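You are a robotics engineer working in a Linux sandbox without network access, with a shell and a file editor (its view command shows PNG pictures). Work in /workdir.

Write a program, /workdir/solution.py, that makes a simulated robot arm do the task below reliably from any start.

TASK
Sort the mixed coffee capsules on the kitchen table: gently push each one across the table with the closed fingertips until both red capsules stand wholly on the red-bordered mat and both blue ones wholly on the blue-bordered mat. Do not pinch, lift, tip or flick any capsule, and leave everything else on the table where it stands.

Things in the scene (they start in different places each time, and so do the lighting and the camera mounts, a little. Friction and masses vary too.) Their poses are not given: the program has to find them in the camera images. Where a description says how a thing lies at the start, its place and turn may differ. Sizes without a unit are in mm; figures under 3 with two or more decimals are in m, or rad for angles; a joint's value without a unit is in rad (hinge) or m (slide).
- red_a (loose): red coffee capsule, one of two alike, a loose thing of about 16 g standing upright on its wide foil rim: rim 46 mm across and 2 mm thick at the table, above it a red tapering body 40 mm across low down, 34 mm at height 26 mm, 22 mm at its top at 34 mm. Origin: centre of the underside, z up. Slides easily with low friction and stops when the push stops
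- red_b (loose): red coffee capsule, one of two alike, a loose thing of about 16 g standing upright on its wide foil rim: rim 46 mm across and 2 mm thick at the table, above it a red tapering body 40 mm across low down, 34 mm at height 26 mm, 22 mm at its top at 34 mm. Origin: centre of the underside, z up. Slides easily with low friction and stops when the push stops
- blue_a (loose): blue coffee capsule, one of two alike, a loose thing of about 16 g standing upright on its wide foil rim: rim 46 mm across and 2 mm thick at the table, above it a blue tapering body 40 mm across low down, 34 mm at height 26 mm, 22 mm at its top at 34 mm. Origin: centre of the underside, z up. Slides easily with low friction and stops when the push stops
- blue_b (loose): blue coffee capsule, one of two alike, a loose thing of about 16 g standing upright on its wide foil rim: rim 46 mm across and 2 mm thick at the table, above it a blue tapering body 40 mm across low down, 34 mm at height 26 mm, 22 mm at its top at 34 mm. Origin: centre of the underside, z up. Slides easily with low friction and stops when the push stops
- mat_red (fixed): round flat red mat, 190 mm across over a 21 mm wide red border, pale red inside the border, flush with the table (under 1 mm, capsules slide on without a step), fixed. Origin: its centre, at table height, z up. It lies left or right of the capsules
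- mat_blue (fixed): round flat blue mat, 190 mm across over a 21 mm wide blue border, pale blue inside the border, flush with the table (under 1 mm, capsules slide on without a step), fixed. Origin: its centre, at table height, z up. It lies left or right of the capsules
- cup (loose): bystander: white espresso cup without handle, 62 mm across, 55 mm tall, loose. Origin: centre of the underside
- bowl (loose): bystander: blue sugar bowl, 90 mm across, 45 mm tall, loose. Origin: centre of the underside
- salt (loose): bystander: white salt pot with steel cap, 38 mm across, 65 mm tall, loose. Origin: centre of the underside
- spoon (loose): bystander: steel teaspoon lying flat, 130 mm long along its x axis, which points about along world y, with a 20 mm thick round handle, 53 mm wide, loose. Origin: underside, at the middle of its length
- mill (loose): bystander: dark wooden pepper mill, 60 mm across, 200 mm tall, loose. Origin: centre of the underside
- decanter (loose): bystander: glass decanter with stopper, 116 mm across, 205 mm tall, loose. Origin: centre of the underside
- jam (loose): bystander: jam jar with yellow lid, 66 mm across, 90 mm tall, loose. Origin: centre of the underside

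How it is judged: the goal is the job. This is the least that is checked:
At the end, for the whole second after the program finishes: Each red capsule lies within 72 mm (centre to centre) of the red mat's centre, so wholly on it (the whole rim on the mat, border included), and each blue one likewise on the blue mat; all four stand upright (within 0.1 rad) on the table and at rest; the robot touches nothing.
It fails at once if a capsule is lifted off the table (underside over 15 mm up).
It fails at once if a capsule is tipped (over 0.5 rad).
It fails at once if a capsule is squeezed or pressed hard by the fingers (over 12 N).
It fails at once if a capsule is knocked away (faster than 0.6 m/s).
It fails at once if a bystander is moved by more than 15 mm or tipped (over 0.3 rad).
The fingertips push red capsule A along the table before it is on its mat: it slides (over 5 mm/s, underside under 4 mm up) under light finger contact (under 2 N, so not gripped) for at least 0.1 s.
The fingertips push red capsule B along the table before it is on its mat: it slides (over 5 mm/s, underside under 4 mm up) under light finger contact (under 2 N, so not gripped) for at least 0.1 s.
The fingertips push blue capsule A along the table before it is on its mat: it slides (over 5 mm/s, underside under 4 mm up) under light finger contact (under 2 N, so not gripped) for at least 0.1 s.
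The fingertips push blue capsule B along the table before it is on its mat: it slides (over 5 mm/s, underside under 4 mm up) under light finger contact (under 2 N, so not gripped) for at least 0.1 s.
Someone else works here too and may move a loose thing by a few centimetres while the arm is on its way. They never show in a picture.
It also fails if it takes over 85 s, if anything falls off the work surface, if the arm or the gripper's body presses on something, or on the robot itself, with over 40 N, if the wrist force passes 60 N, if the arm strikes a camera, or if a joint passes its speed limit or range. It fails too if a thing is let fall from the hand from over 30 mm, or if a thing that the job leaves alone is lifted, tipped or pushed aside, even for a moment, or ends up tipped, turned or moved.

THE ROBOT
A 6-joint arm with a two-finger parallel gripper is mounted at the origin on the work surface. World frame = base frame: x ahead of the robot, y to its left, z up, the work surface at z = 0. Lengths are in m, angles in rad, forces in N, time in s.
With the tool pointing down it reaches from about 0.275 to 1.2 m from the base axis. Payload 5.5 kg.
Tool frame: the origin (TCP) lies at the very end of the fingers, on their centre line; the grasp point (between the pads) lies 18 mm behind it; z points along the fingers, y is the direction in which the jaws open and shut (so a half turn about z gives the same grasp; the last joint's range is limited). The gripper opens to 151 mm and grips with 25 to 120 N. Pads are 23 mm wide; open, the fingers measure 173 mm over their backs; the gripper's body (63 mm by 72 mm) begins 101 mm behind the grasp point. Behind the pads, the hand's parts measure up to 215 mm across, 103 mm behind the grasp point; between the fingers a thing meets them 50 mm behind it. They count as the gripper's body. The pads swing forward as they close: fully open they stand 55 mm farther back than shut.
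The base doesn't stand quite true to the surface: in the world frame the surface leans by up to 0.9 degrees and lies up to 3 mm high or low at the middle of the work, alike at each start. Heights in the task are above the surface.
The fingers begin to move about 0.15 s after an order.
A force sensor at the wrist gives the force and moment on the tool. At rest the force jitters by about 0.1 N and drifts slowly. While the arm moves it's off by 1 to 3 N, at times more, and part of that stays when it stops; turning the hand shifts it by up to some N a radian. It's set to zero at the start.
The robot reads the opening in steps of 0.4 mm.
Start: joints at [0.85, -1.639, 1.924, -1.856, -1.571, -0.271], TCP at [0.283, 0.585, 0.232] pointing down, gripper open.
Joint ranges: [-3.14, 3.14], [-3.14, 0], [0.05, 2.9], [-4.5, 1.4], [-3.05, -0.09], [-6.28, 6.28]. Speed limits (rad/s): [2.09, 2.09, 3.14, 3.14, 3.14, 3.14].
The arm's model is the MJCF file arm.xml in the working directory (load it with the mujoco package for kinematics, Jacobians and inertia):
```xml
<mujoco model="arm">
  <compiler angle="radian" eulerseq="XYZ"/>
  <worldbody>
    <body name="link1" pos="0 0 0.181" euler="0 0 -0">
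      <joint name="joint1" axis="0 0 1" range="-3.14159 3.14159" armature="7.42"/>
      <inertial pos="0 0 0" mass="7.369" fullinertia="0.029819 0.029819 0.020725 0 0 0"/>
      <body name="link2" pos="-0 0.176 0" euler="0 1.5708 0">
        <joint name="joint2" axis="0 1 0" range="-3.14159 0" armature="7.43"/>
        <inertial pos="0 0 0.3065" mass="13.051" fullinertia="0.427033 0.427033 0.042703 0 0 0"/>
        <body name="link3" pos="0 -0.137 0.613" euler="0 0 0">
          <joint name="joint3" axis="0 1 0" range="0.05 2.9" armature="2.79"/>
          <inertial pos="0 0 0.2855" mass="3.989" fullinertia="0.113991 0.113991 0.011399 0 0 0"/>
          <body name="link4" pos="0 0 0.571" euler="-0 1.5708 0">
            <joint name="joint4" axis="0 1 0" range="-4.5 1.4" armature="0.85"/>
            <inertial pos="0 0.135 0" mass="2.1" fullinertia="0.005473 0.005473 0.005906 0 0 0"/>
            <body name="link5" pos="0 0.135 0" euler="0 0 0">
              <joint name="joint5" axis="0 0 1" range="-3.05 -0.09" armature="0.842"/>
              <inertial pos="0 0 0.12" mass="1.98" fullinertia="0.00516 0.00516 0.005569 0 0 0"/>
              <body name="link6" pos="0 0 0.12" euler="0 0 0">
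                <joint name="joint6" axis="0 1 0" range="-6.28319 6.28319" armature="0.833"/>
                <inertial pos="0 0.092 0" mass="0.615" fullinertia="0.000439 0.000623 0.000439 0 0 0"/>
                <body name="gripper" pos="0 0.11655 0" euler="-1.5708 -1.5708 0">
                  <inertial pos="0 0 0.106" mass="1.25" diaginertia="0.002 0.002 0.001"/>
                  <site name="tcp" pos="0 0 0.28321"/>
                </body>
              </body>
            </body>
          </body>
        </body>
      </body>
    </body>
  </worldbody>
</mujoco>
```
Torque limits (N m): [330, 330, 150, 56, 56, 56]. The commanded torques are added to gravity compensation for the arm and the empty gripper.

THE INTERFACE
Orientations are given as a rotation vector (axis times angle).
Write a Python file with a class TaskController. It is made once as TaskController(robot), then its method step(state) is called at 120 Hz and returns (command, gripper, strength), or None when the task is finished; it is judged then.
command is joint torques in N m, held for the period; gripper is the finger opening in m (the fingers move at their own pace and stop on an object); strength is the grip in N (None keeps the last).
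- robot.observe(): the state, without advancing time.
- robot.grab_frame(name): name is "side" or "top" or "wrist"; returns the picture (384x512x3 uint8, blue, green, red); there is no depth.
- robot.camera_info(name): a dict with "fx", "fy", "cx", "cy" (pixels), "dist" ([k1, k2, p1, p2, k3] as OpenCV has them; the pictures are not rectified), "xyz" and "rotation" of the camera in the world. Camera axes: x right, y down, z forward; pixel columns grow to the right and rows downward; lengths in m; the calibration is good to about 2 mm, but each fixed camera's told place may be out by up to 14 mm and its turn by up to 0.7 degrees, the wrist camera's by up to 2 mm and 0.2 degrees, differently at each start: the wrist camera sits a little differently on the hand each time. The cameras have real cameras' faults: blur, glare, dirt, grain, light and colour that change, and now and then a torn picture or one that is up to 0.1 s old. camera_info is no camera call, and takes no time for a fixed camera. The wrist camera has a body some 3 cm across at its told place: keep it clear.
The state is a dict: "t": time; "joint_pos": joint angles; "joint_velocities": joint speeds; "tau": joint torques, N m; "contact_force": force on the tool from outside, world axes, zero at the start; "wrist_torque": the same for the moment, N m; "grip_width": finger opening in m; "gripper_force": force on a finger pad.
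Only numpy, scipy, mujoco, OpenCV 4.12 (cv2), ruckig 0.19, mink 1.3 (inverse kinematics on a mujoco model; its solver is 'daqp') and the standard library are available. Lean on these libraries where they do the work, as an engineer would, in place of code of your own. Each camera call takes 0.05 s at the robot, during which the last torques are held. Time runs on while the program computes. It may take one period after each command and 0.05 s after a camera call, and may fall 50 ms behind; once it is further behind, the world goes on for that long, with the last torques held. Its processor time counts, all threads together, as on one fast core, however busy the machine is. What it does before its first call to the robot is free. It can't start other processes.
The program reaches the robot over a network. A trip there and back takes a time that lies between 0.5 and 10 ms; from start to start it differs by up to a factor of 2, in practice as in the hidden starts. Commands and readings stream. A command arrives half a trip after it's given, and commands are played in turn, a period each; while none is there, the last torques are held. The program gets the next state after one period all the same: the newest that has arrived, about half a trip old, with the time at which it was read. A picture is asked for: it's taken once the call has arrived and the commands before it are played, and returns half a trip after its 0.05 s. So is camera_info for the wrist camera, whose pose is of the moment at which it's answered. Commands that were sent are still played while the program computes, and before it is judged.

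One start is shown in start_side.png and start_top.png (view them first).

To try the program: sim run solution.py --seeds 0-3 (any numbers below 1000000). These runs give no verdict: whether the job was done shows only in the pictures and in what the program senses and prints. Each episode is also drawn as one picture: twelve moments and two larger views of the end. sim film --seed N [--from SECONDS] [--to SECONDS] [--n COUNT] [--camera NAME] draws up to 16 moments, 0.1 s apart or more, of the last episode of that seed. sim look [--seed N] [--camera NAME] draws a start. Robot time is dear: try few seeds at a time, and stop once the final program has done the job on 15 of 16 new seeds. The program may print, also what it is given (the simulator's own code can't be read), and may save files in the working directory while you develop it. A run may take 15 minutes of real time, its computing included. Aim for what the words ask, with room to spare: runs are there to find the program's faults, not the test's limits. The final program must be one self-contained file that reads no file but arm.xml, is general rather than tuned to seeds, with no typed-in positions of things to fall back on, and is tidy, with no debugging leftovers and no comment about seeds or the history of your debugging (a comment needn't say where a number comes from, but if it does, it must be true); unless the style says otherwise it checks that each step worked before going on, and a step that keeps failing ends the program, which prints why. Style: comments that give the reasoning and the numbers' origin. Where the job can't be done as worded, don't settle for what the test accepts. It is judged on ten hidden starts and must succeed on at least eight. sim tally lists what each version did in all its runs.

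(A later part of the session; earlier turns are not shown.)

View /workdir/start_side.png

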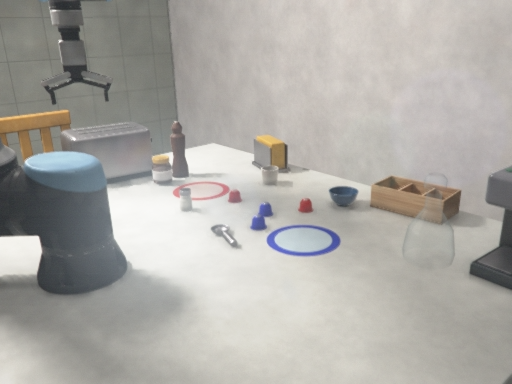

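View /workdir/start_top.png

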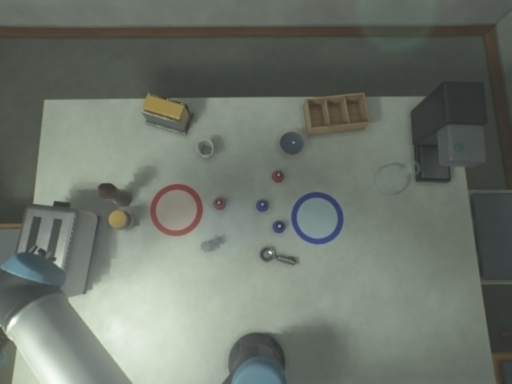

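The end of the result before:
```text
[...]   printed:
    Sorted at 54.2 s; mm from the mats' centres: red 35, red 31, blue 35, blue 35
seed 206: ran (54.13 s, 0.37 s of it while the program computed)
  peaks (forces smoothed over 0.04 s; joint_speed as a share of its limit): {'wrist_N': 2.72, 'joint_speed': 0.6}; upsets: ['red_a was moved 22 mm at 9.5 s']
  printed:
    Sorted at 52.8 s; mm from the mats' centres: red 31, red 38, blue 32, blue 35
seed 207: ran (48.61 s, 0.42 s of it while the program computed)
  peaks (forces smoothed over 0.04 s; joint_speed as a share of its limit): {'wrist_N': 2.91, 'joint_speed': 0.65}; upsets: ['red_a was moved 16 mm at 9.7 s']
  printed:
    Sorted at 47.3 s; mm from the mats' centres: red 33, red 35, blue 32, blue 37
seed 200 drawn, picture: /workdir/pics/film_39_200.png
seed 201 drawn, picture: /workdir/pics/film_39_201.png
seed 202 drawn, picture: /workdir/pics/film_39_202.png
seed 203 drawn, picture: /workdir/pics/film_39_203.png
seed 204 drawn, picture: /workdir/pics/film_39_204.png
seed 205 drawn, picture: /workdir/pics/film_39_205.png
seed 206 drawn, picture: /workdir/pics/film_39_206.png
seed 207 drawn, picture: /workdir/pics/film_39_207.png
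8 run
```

```bash
cd /workdir; sim run solution.py --seeds 208-215; python -c "
import cv2,numpy as np,glob
for k,r in enumerate((range(200,208),range(208,216))):
    I=[]
    for s in r:
        im=cv2.imread(glob.glob(f'pics/film_*_{s}.png')[0]); 
        I.append(np.vstack([cv2.resize(np.hstack([im[60:190,60:300],im[510:640,960:1200]]),(1000,270),interpolation=cv2.INTER_CUBIC),cv2.resize(im[675:],(1000,375))[:300]]))
    cv2.imwrite(f'e{k}.png',np.vstack([np.hstack(I[i:i+2]) for i in range(0,8,2)]))
"
```

View /workdir/e0.png

View /workdir/e1.png

```text
seed 208: ran (60.38 s, 0.36 s of it while the program computed)
  peaks (forces smoothed over 0.04 s; joint_speed as a share of its limit): {'wrist_N': 2.84, 'joint_speed': 0.71}
  printed:
    Sorted at 59.1 s; mm from the mats' centres: red 37, red 34, blue 31, blue 35
seed 209: ran (55.62 s, 0.37 s of it while the program computed)
  peaks (forces smoothed over 0.04 s; joint_speed as a share of its limit): {'wrist_N': 2.73, 'joint_speed': 0.64}
  printed:
    Sorted at 54.3 s; mm from the mats' centres: red 34, red 33, blue 31, blue 33
seed 210: ran (47.3 s, 0.46 s of it while the program computed)
  peaks (forces smoothed over 0.04 s; joint_speed as a share of its limit): {'wrist_N': 3.16, 'joint_speed': 0.67}; upsets: ['red_a was moved 23 mm at 9.8 s']
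  printed:
    Sorted at 46.0 s; mm from the mats' centres: red 32, red 35, blue 34, blue 34
seed 211: ran (57.59 s, 0.26 s of it while the program computed)
  peaks (forces smoothed over 0.04 s; joint_speed as a share of its limit): {'wrist_N': 2.8, 'joint_speed': 0.71}; upsets: ['red_a was moved 22 mm at 12.8 s']
  printed:
    Sorted at 56.3 s; mm from the mats' centres: red 34, red 34, blue 33, blue 34
seed 212: ran (52.56 s, 0.6 s of it while the program computed)
  peaks (forces smoothed over 0.04 s; joint_speed as a share of its limit): {'wrist_N': 2.87, 'joint_speed': 0.68}
  printed:
    Sorted at 51.3 s; mm from the mats' centres: red 37, red 30, blue 29, blue 41
seed 213: ran (52.87 s, 0.25 s of it while the program computed)
  peaks (forces smoothed over 0.04 s; joint_speed as a share of its limit): {'wrist_N': 2.75, 'joint_speed': 0.69}
  printed:
    Sorted at 51.6 s; mm from the mats' centres: red 32, red 36, blue 31, blue 36
seed 214: ran (53.86 s, 0.4 s of it while the program computed)
  peaks (forces smoothed over 0.04 s; joint_speed as a share of its limit): {'wrist_N': 2.78, 'joint_speed': 0.67}; upsets: ['red_a was moved 24 mm at 9.4 s']
  printed:
    Sorted at 52.6 s; mm from the mats' centres: red 35, red 34, blue 32, blue 35
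seed 215: ran (53.26 s, 0.2 s of it while the program computed)
  peaks (forces smoothed over 0.04 s; joint_speed as a share of its limit): {'wrist_N': 2.79, 'joint_speed': 0.69}; upsets: ['red_a was moved 25 mm at 9.5 s']
  printed:
    Sorted at 52.0 s; mm from the mats' centres: red 34, red 35, blue 32, blue 39
seed 208 drawn, picture: /workdir/pics/film_47_208.png
seed 209 drawn, picture: /workdir/pics/film_47_209.png
seed 210 drawn, picture: /workdir/pics/film_47_210.png
seed 211 drawn, picture: /workdir/pics/film_47_211.png
seed 212 drawn, picture: /workdir/pics/film_47_212.png
seed 213 drawn, picture: /workdir/pics/film_47_213.png
seed 214 drawn, picture: /workdir/pics/film_47_214.png
seed 215 drawn, picture: /workdir/pics/film_47_215.png
8 run
```

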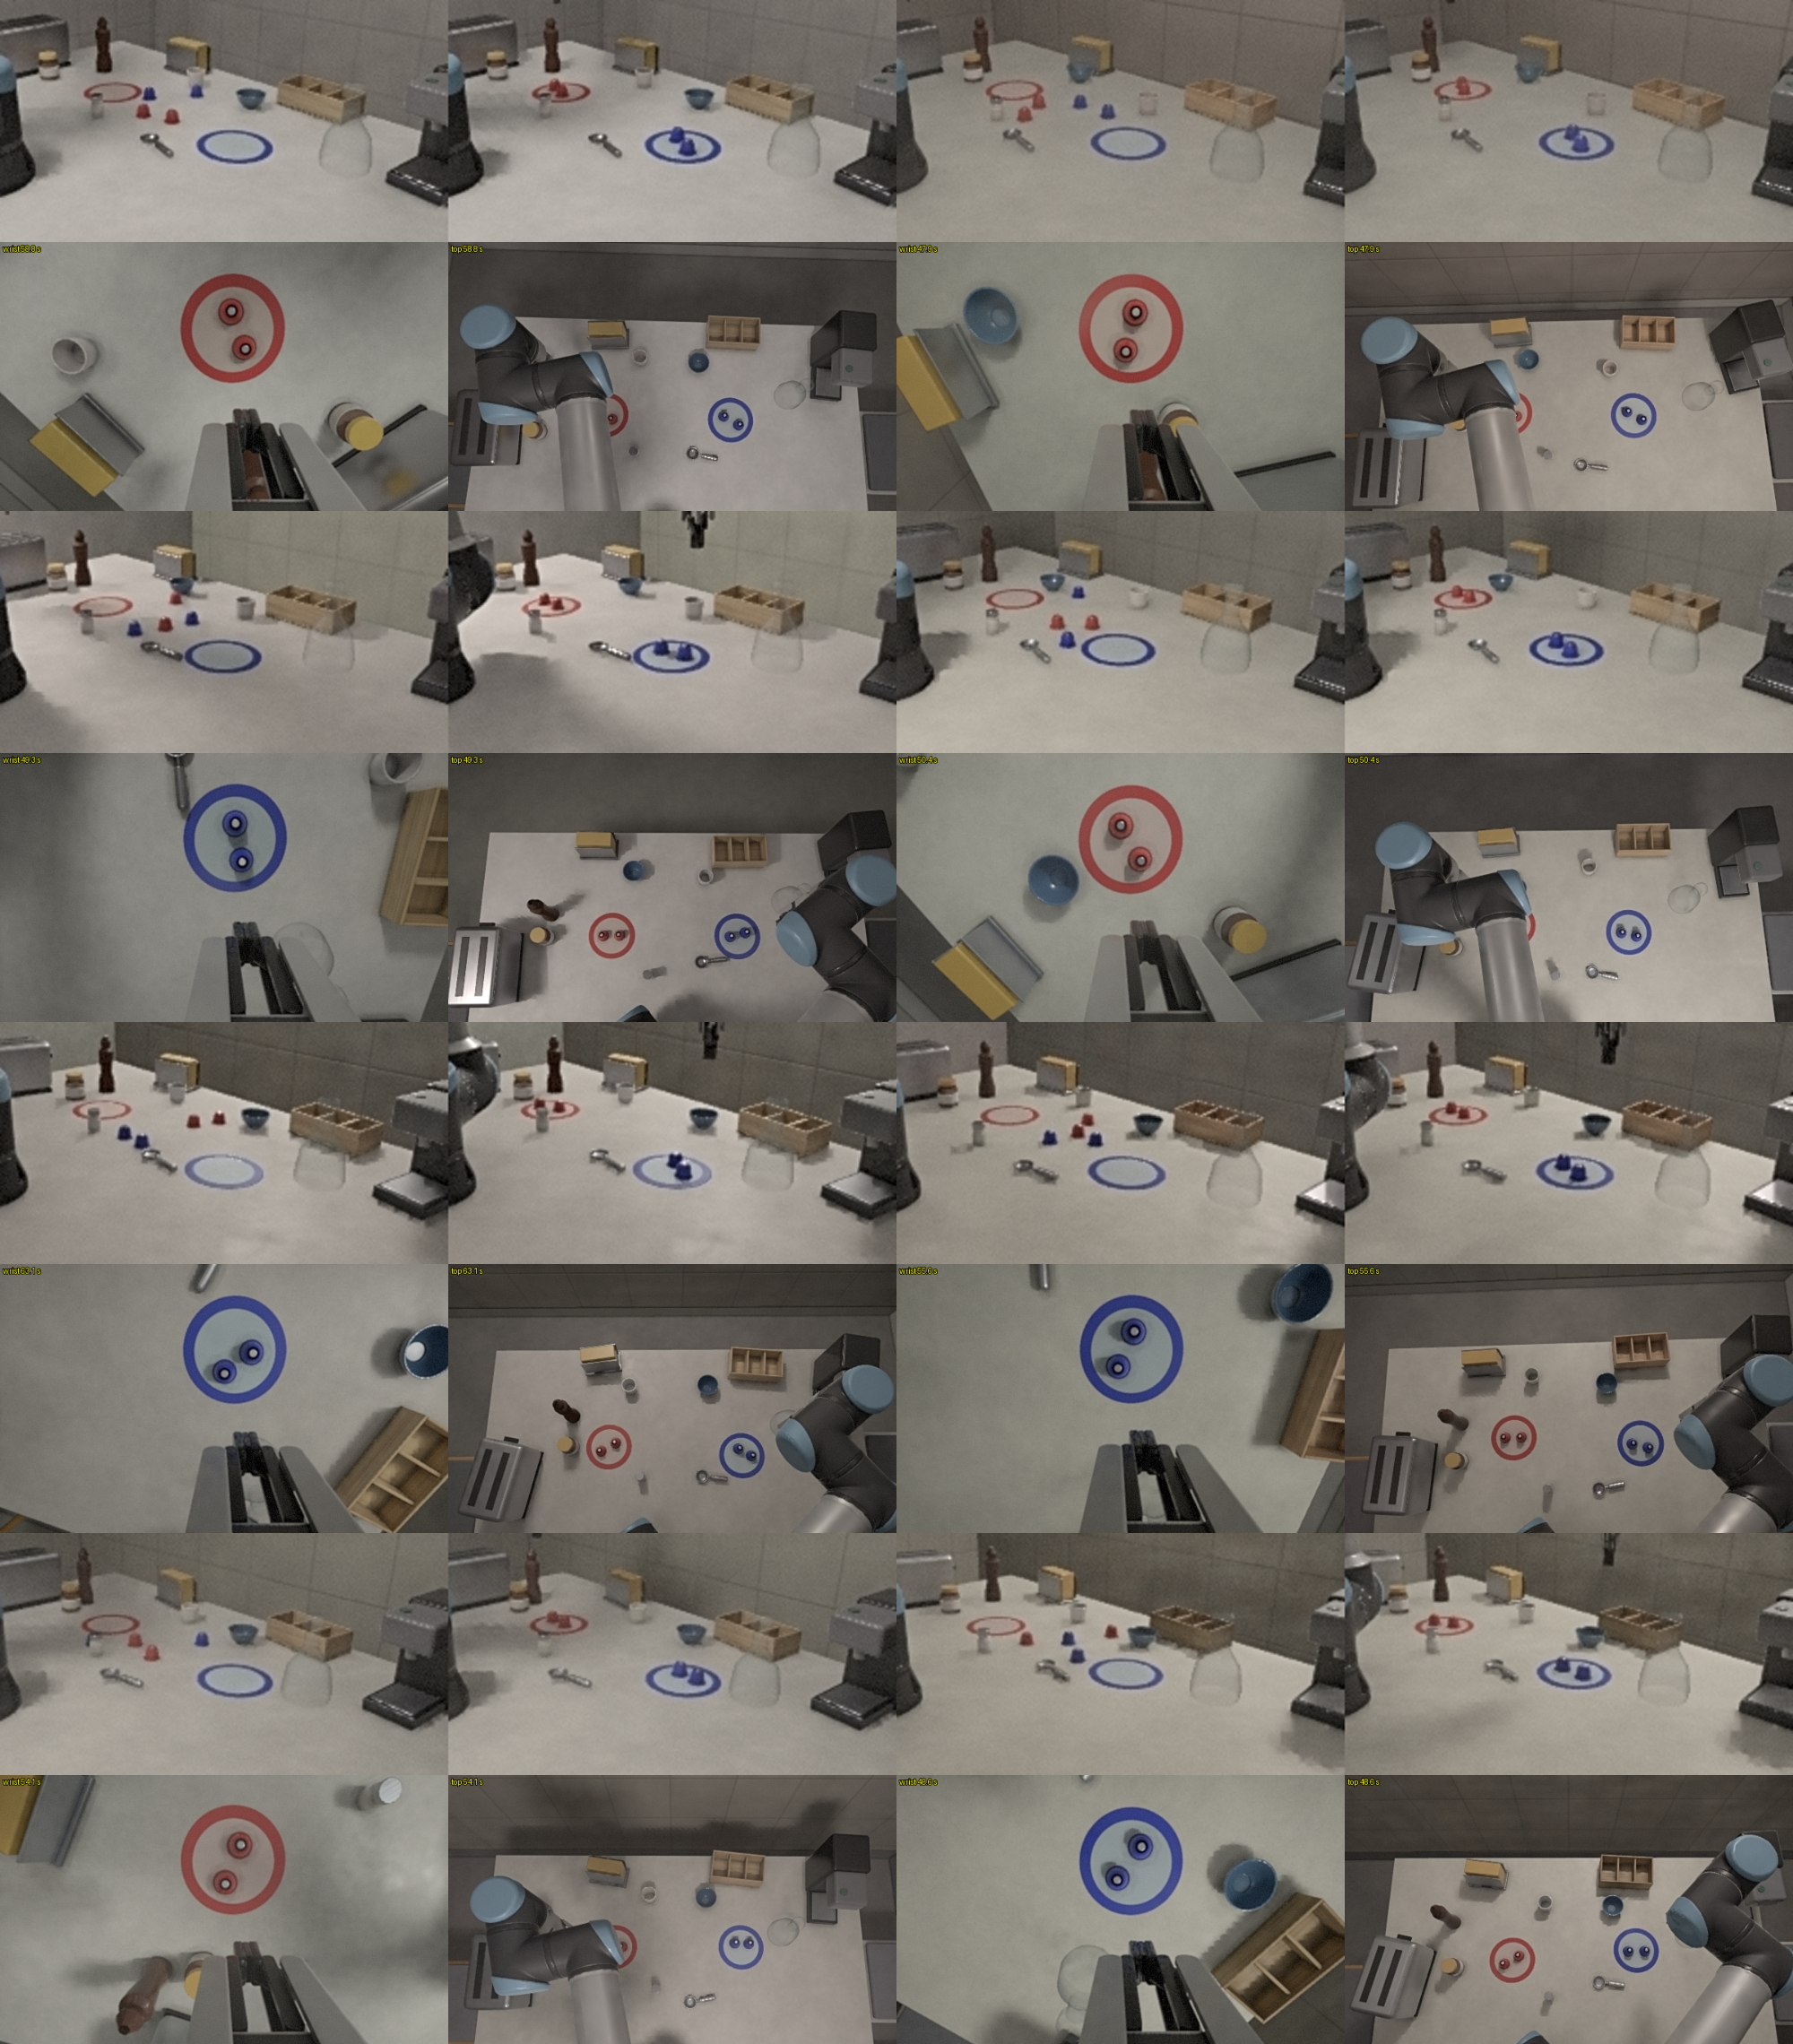

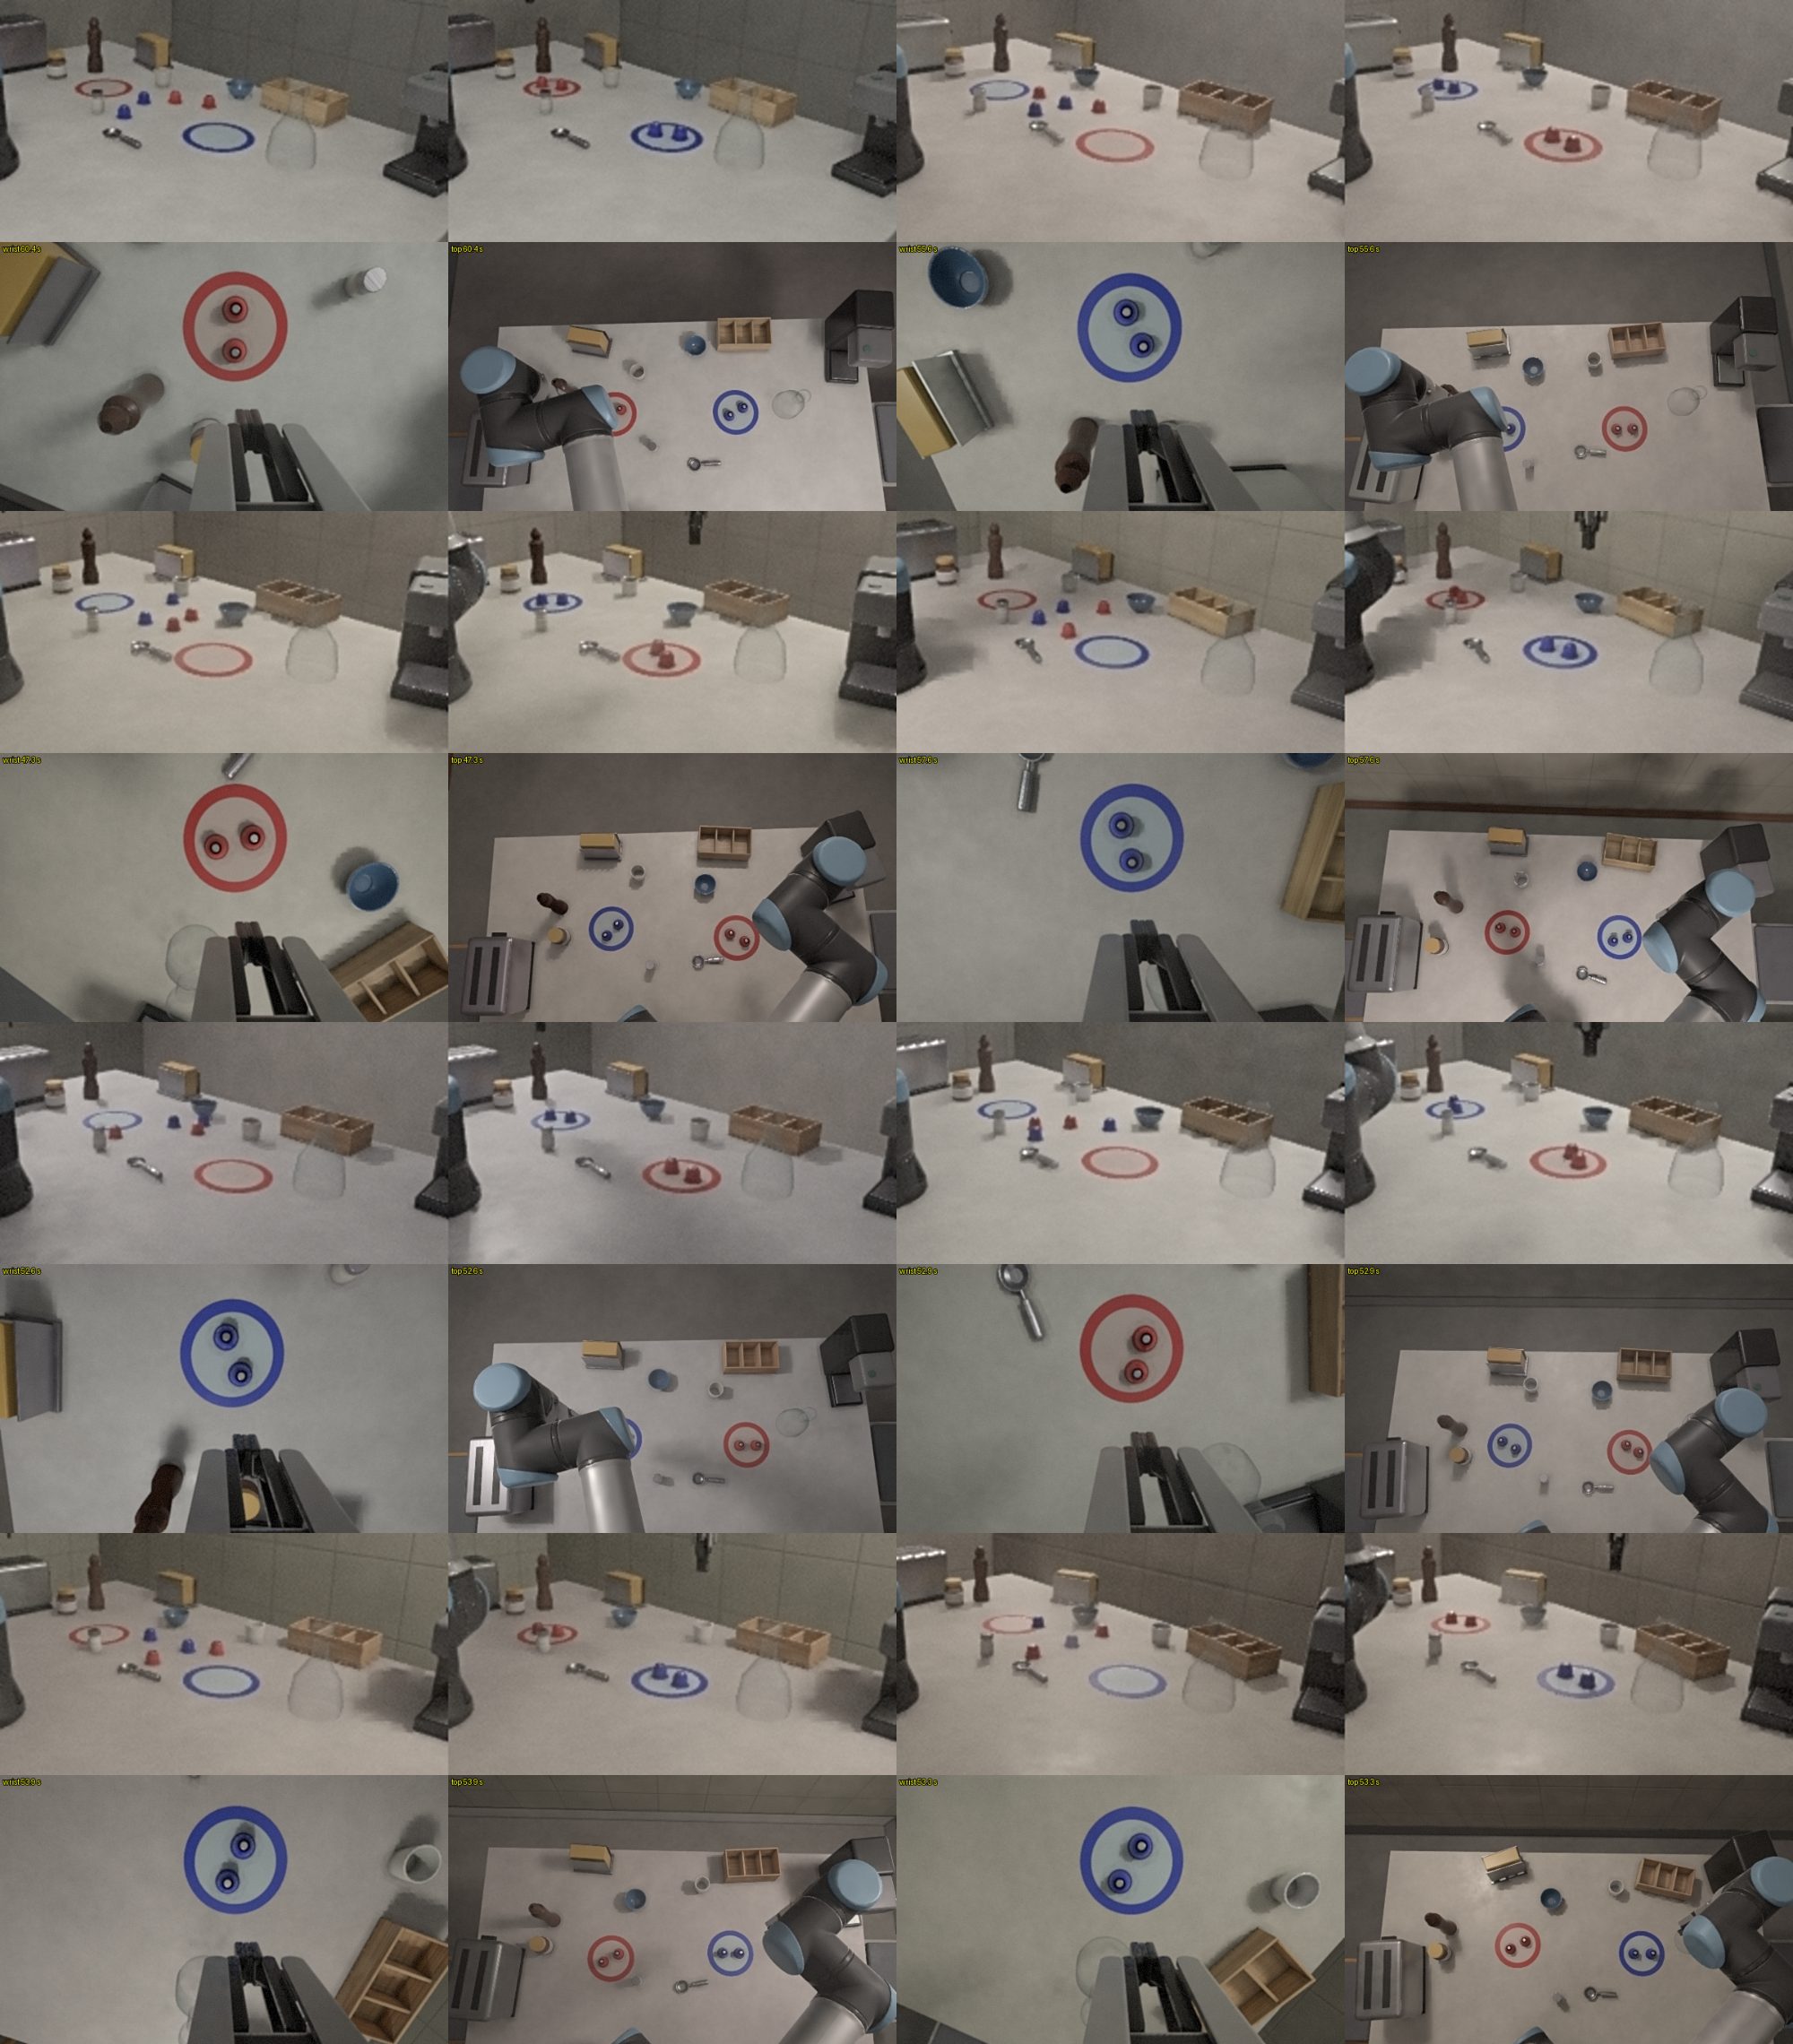

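```bash
cd /workdir; rm -rf dev dbg.py mk.py probe.py probe2.py m.png m2.png e0.png e1.png __pycache__; grep -nE "seed|dbg|pickle|open\(|print\(" solution.py; wc -l solution.py; sim tally; ls
```

```text
211:    def footprint(self, z):
257:        centre, half = self.footprint(CAPSULE_HEIGHT)
603:            print(f"Stopped at {self.arm.time:.1f} s: {failure}")
625:        print(f"Sorted at {self.arm.time:.1f} s; mm from the mats' centres: {offsets}")
671:            grid = Grid(*view.footprint(0.0), 0.006)
878 solution.py
version 1, probe.py: 1 runs, on seeds 1; peak wrist force 0 N, highest fall 0 mm, largest shift of a thing to be left alone 0 mm
version 2, probe.py: 1 runs, on seeds 1; peak wrist force 2 N, highest fall 0 mm, largest shift of a thing to be left alone 0 mm
version 3, probe.py: 6 runs, on seeds 2-7; peak wrist force 3 N, highest fall 0 mm, largest shift of a thing to be left alone 0 mm
version 4, dbg.py: 1 runs, on seeds 1; peak wrist force 3 N, highest fall 0 mm, largest shift of a thing to be left alone 0 mm
version 5, dbg.py: 2 runs, on seeds 1-2; peak wrist force 3 N, highest fall 0 mm, largest shift of a thing to be left alone 0 mm
version 6, dbg.py: 4 runs, on seeds 3-6; peak wrist force 3 N, highest fall 0 mm, largest shift of a thing to be left alone 0 mm
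version 7, probe2.py: 1 runs, on seeds 3; peak wrist force 3 N, highest fall 0 mm, largest shift of a thing to be left alone 0 mm
version 8, dbg.py: 4 runs, on seeds 20-23; peak wrist force 3 N, highest fall 0 mm, largest shift of a thing to be left alone 0 mm
version 9, solution.py: 8 runs, on seeds 100-107; peak wrist force 3 N, highest fall 0 mm, largest shift of a thing to be left alone 0 mm
version 10, dbg.py: 2 runs, on seeds 102,104; peak wrist force 3 N, highest fall 0 mm, largest shift of a thing to be left alone 0 mm
version 11, solution.py as it stands: 17 runs, on seeds 104,200-215; peak wrist force 3 N, highest fall 0 mm, largest shift of a thing to be left alone 0 mm
arm.xml
pics
solution.py
start_side.png
start_top.png
```

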